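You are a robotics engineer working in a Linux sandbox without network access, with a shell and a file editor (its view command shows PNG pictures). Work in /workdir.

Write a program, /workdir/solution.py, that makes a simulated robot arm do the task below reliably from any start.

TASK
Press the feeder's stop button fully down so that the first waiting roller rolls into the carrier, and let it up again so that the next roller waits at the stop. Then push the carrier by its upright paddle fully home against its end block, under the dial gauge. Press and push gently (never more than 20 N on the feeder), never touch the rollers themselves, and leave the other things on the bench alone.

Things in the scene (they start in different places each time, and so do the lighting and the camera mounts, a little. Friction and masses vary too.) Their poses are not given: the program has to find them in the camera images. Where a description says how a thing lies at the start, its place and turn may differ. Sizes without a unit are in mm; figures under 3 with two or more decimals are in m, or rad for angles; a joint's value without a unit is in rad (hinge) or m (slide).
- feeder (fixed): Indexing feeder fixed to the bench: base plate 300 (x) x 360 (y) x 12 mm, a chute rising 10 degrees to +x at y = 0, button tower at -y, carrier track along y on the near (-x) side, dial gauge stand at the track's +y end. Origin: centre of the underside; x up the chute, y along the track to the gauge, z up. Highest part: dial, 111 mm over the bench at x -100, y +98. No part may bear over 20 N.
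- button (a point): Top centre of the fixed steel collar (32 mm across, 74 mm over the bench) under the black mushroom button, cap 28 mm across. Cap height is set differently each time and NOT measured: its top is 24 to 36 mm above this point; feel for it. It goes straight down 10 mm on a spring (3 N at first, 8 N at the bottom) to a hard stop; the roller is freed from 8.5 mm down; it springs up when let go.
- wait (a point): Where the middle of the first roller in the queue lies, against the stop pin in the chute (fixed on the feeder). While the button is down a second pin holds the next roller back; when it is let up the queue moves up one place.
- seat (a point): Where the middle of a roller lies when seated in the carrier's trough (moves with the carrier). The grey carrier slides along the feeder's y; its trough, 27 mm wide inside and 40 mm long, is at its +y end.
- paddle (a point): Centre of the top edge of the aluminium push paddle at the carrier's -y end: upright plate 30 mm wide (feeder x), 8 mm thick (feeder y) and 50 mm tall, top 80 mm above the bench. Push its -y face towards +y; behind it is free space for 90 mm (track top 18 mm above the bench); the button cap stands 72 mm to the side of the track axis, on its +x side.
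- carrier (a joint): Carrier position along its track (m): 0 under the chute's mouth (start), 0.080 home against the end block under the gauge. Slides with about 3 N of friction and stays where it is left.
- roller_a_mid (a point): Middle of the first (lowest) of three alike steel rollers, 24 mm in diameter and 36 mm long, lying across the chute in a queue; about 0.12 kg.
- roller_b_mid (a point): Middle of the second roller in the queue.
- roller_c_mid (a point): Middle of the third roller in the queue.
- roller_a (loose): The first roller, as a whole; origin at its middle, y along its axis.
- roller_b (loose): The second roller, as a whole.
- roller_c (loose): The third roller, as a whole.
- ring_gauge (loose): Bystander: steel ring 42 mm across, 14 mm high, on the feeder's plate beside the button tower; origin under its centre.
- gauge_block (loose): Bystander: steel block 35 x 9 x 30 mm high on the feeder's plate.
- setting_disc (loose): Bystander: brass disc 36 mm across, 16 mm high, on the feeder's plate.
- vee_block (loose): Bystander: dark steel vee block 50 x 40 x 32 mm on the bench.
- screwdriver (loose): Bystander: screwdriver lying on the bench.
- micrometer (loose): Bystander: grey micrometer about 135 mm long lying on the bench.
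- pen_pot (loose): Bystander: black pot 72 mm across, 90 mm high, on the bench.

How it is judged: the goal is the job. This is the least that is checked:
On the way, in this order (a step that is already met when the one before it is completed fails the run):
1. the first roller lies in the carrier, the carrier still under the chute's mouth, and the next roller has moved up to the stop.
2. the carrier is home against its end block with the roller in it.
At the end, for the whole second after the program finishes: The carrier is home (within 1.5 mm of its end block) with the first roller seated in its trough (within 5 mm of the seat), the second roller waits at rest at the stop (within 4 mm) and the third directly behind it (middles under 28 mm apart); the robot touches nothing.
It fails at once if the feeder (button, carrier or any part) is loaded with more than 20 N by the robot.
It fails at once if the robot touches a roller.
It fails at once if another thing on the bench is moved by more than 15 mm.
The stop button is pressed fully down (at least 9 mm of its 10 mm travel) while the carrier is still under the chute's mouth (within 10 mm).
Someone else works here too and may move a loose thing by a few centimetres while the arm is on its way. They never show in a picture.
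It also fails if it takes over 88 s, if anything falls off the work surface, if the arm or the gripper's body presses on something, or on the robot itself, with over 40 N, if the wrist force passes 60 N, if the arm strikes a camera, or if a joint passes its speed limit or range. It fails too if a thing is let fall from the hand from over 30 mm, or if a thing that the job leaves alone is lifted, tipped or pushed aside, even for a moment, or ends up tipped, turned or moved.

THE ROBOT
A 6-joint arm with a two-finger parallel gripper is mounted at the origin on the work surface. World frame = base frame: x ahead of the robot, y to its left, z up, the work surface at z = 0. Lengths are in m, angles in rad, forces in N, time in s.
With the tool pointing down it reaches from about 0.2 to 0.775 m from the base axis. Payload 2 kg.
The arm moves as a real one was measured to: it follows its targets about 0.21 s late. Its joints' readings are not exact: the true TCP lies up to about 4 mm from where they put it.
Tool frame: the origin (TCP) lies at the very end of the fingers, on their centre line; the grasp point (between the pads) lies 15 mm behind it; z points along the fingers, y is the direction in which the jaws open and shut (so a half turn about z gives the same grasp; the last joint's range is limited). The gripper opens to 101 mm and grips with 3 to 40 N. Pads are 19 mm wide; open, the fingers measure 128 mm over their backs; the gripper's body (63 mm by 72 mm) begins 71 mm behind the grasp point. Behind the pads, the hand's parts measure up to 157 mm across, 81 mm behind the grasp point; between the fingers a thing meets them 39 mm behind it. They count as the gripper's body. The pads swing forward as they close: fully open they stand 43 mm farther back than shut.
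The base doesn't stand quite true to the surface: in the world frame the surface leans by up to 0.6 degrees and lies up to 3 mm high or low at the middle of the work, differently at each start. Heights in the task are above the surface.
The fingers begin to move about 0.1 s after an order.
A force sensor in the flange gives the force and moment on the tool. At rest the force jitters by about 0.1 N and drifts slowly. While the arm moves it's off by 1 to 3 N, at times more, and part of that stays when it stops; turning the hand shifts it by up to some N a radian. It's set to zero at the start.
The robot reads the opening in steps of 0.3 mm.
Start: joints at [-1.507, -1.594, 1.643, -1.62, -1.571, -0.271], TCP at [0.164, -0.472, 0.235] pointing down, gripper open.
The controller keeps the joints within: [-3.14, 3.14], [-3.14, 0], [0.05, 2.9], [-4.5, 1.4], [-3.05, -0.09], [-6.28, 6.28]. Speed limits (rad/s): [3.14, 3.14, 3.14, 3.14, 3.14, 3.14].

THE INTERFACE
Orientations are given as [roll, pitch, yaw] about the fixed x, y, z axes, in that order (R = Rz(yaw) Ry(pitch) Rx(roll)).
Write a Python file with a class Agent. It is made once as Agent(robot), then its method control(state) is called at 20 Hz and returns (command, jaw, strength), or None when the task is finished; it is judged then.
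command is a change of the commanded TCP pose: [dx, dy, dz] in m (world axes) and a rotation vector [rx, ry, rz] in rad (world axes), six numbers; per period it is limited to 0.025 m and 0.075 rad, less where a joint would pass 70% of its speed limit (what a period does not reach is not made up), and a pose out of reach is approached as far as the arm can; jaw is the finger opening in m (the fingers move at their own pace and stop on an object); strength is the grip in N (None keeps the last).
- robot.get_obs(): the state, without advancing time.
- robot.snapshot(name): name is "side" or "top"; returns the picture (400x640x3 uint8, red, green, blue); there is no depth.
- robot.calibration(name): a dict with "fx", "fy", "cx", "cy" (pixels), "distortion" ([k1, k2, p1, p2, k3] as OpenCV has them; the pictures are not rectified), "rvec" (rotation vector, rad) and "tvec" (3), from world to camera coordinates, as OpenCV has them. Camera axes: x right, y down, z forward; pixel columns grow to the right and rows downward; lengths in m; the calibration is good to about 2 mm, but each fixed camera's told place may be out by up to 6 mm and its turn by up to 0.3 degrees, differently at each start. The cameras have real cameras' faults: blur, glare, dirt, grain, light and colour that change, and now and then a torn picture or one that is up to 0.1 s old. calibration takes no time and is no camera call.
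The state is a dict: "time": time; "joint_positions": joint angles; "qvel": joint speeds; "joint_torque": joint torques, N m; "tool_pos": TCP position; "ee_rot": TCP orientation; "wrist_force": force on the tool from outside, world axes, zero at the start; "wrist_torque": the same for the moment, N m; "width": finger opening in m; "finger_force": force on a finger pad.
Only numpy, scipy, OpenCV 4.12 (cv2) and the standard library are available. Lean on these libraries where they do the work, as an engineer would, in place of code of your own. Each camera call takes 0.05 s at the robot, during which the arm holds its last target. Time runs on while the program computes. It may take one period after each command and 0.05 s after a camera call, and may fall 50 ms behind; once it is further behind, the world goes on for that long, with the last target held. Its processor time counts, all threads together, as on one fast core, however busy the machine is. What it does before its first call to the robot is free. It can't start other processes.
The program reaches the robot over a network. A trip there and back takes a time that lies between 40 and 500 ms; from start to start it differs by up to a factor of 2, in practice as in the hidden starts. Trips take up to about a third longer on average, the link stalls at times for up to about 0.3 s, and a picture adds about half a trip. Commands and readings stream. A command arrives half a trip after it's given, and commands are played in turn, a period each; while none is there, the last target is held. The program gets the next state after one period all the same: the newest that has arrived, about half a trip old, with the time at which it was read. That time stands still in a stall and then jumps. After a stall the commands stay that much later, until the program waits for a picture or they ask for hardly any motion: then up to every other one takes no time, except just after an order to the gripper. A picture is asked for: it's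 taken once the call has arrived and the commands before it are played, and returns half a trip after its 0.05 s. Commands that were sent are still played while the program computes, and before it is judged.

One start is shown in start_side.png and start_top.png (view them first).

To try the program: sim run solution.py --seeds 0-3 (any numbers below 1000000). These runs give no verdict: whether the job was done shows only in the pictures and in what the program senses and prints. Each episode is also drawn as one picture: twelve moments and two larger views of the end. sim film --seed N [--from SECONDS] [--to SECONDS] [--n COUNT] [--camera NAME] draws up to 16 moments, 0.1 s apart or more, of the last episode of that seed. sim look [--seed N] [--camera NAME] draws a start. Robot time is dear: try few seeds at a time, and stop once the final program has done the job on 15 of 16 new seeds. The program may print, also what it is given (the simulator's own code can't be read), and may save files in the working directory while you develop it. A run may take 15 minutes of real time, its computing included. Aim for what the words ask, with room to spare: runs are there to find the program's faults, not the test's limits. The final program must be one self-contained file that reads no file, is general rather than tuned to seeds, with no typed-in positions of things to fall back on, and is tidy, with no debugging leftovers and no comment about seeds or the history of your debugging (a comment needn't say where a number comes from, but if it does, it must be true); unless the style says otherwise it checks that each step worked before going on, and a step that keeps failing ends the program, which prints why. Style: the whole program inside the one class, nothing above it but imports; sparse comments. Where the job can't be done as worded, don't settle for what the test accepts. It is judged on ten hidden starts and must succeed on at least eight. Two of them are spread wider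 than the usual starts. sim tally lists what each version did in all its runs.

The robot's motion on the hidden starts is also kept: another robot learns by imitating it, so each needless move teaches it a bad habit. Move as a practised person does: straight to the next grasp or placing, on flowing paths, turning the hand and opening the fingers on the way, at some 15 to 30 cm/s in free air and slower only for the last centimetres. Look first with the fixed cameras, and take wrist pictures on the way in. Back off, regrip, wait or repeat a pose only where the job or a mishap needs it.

View /workdir/start_side.png

View /workdir/start_top.png

```bash
cd /workdir; ls -la; sim --help; nproc; python3 -V
```

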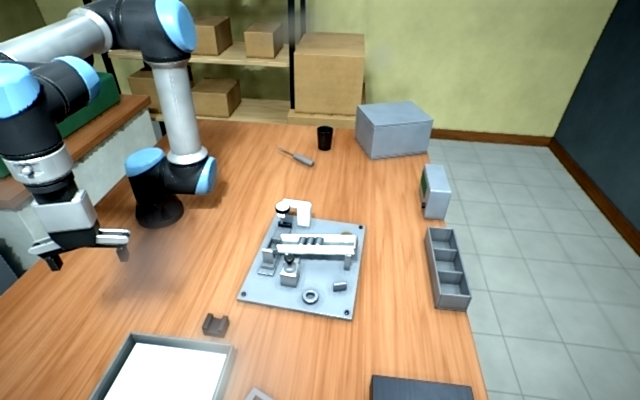

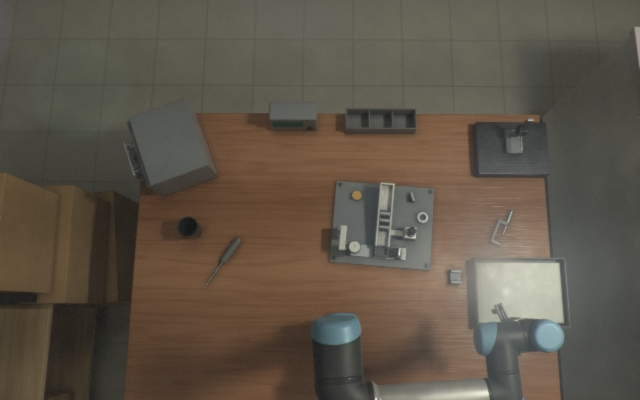

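```text
total 604
drwxr-xr-x  3 agent agent   4096 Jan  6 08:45 .
drwxr-xr-x 23 root  root    4096 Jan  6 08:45 ..
drwxr-xr-x  2 agent agent   4096 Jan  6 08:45 pics
-rw-r--r--  1 agent agent 322449 Jan  1  1970 start_side.png
-rw-r--r--  1 agent agent 281435 Jan  1  1970 start_top.png
usage: sim [-h] {run,look,film,tally} ...

positional arguments:
  {run,look,film,tally}

options:
  -h, --help            show this help message and exit
4
Python 3.13.15
```

```bash
cd /workdir; for c in run look film tally; do sim $c --help; done; ls pics; python3 -c "
import cv2
for n,(x,y) in dict(side=(225,185),top=(305,165)).items():
    im=cv2.imread(f'start_{n}.png')[y:y+140,x:x+160]
    cv2.imwrite(f'z_{n}.png',cv2.resize(im,None,fx=7,fy=7,interpolation=cv2.INTER_CUBIC))
"; pip list 2>/dev/null
```

View /workdir/z_side.png

View /workdir/z_top.png

```text
usage: sim run [-h] [--seeds SEEDS] [--film] program

positional arguments:
  program

options:
  -h, --help     show this help message and exit
  --seeds SEEDS
  --film
usage: sim look [-h] [--seed SEED] [--camera CAMERA]

options:
  -h, --help       show this help message and exit
  --seed SEED
  --camera CAMERA
usage: sim film [-h] [--seed SEED] [--from START] [--to STOP] [--n N]
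                [--camera CAMERA]

options:
  -h, --help       show this help message and exit
  --seed SEED
  --from START
  --to STOP
  --n N
  --camera CAMERA
usage: sim tally [-h] [program]

positional arguments:
  program

options:
  -h, --help  show this help message and exit
```

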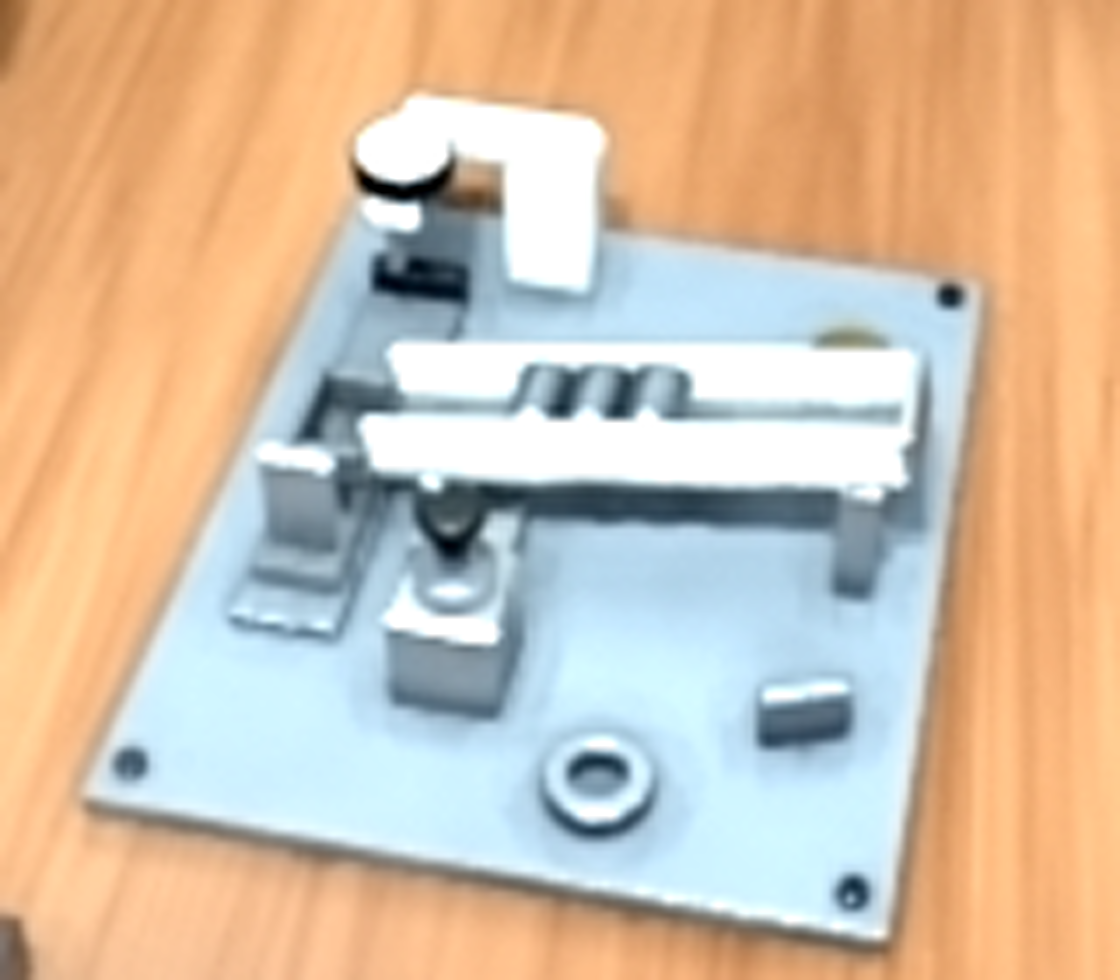

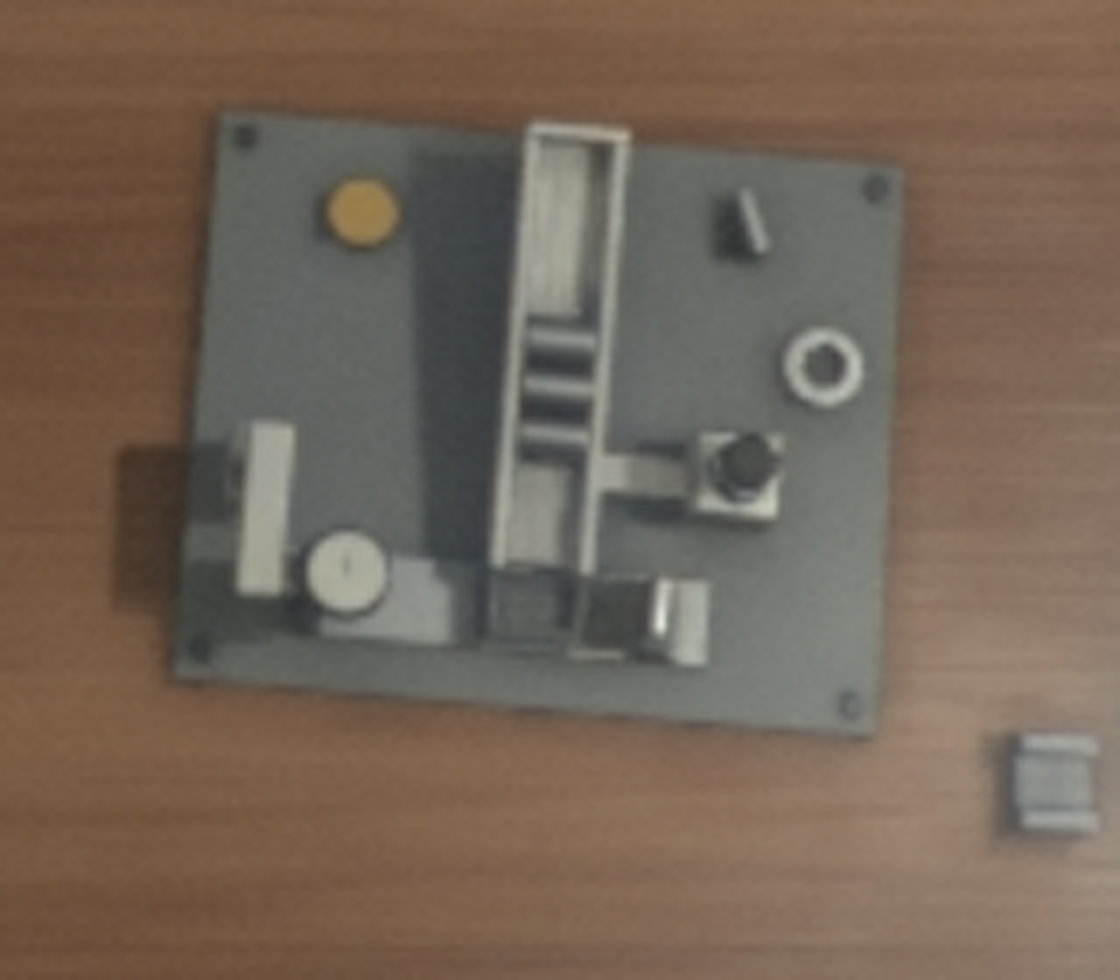

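```bash
cd /workdir; mkdir -p data; cat > probe.py <<'E'
import numpy as np, cv2, pickle, time, os
class Agent:
    def __init__(s, robot):
        s.r=robot
        d={}
        d['obs']=robot.get_obs()
        for n in ('top','side'):
            d[n+'_cal']=robot.calibration(n)
            d[n]=[]
        for k in range(3):
            for n in ('top','side'):
                d[n].append(robot.snapshot(n)); print(n,robot.get_obs()['time'])
        print(d['obs'],d['top_cal'],d['side_cal'])
        i=len(os.listdir('/workdir/data'))
        pickle.dump(d,open(f'/workdir/data/p{i:03d}.pkl','wb'))
    def control(s,st):
        return None
E
sim run probe.py --seeds 0-1; sim look --seed 2; ls pics data
```

```text
seed 0: ran (3.12 s)
  peaks (forces smoothed over 0.04 s; joint_speed as a share of its limit): {'wrist_N': 0.04, 'joint_speed': 0.0}
  printed:
    top 0.2
    side 0.5417
    top 0.825
    side 1.1333
    top 1.45
    side 1.725
    {'time': 0.0, 'joint_positions': array([-1.507308, -1.5939  ,  1.643412, -1.6203  , -1.5708  , -0.27132 ]), 'qvel': array([ 0.00144101, -0.00078935, -0.00220248, -0.00192084, -0.00174597,
           -0.00048375]), 'joint_torque': array([-7.21359772e-02, -2.09773464e+01, -2.25277013e+01, -2.42977897e+00,
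           -4.63167847e-03,  8.29521090e-03]), 'tool_pos': array([ 0.16429051, -0.47222653,  0.23498797]), 'ee_rot': array([ 3.14159135e+00,  9.00661524e-06, -1.23598800e+00]), 'wrist_force': array([0., 0., 0.]), 'wrist_torque': array([-3.41937220e-05, -4.81116592e-04,  2.91032430e-04]), 'finger_force': 0.0, 'width': 0.100878} {'fx': 507.33333333333337, 'fy': 507.33333333333337, 'cx': 332.16666666666663, 'cy': 208.16666666666669, 'distortion': array([-0.0148,  0.    ,  0.    ,  0.    ,  0.    ]), 'rvec': array([ 2.11496758, -2.13147027,  0.19060503]), 'tvec': array([0.02169707, 0.55773633, 1.72922727])} {'fx': 366.26666666666665, 'fy': 366.26666666666665, 'cx': 319.5, 'cy': 199.5, 'distortion': array([-0.05,  0.06,  0.  ,  0.  ,  0.  ]), 'rvec': array([ 2.22276605,  0.10398263, -0.04084413]), 'tvec': array([-0.55450214,  0.04018212,  1.20672929])}
seed 1: ran (3.25 s)
  peaks (forces smoothed over 0.04 s; joint_speed as a share of its limit): {'wrist_N': 0.04, 'joint_speed': 0.0}
  printed:
    top 0.225
    side 0.5417
    top 0.875
    side 1.225
    top 1.5167
    side 1.8667
    {'time': 0.0, 'joint_positions': array([-1.507296, -1.5939  ,  1.6434  , -1.6203  , -1.5708  , -0.271296]), 'qvel': array([-0.00061176,  0.00049049, -0.00344279,  0.00085985,  0.00263247,
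            0.00257826]), 'joint_torque': array([ 2.02905448e-01, -2.12379495e+01, -2.25018759e+01, -2.41704824e+00,
            3.30017058e-02,  1.94486577e-02]), 'tool_pos': array([ 0.16429644, -0.47222878,  0.23499387]), 'ee_rot': array([ 3.14158813e+00, -2.55450898e-06, -1.23600000e+00]), 'wrist_force': array([0., 0., 0.]), 'wrist_torque': array([0.00557641, 0.0037174 , 0.00210125]), 'finger_force': 0.0, 'width': 0.100878} {'fx': 507.33333333333337, 'fy': 507.33333333333337, 'cx': 332.16666666666663, 'cy': 208.16666666666669, 'distortion': array([-0.0148,  0.    ,  0.    ,  0.    ,  0.    ]), 'rvec': array([ 2.10352821, -2.14682306,  0.18858139]), 'tvec': array([0.046631  , 0.55298097, 1.75197397])} {'fx': 366.26666666666665, 'fy': 366.26666666666665, 'cx': 319.5, 'cy': 199.5, 'distortion': array([-0.05,  0.06,  0.  ,  0.  ,  0.  ]), 'rvec': array([ 2.24334963,  0.05942886, -0.07113812]), 'tvec': array([-0.55181764,  0.06662222,  1.20676513])}
2 run
picture: /workdir/pics/look_1.png
data:
p000.pkl
p001.pkl

pics:
look_1.png
```

View /workdir/pics/look_1.png

```bash
cd /workdir; python3 -c "
import cv2;print(cv2.imread('pics/look_1.png').shape)"; sim look --seed 3 --camera top;  sim look --seed 3 --camera wrist; python3 -c "
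import cv2;print(cv2.imread('pics/look_2.png').shape)"; sim tally
```

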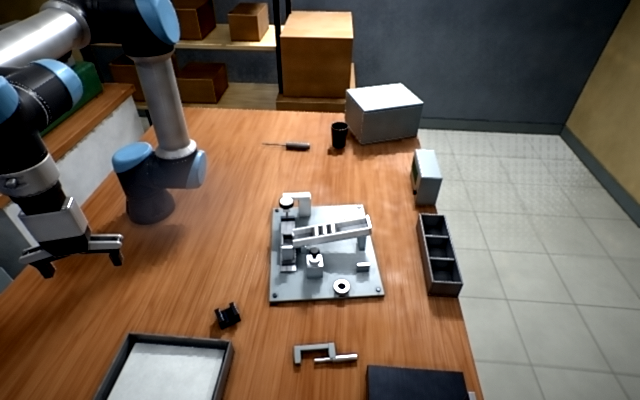

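```text
(400, 640, 3)
picture: /workdir/pics/look_2.png
(400, 640, 3)
version 1, probe.py: 2 runs, on seeds 0-1; peak wrist force 0 N, highest fall 0 mm, largest shift of a thing to be left alone 0 mm
The program as it stands hasn't run.
refused: cameras: side, top
```

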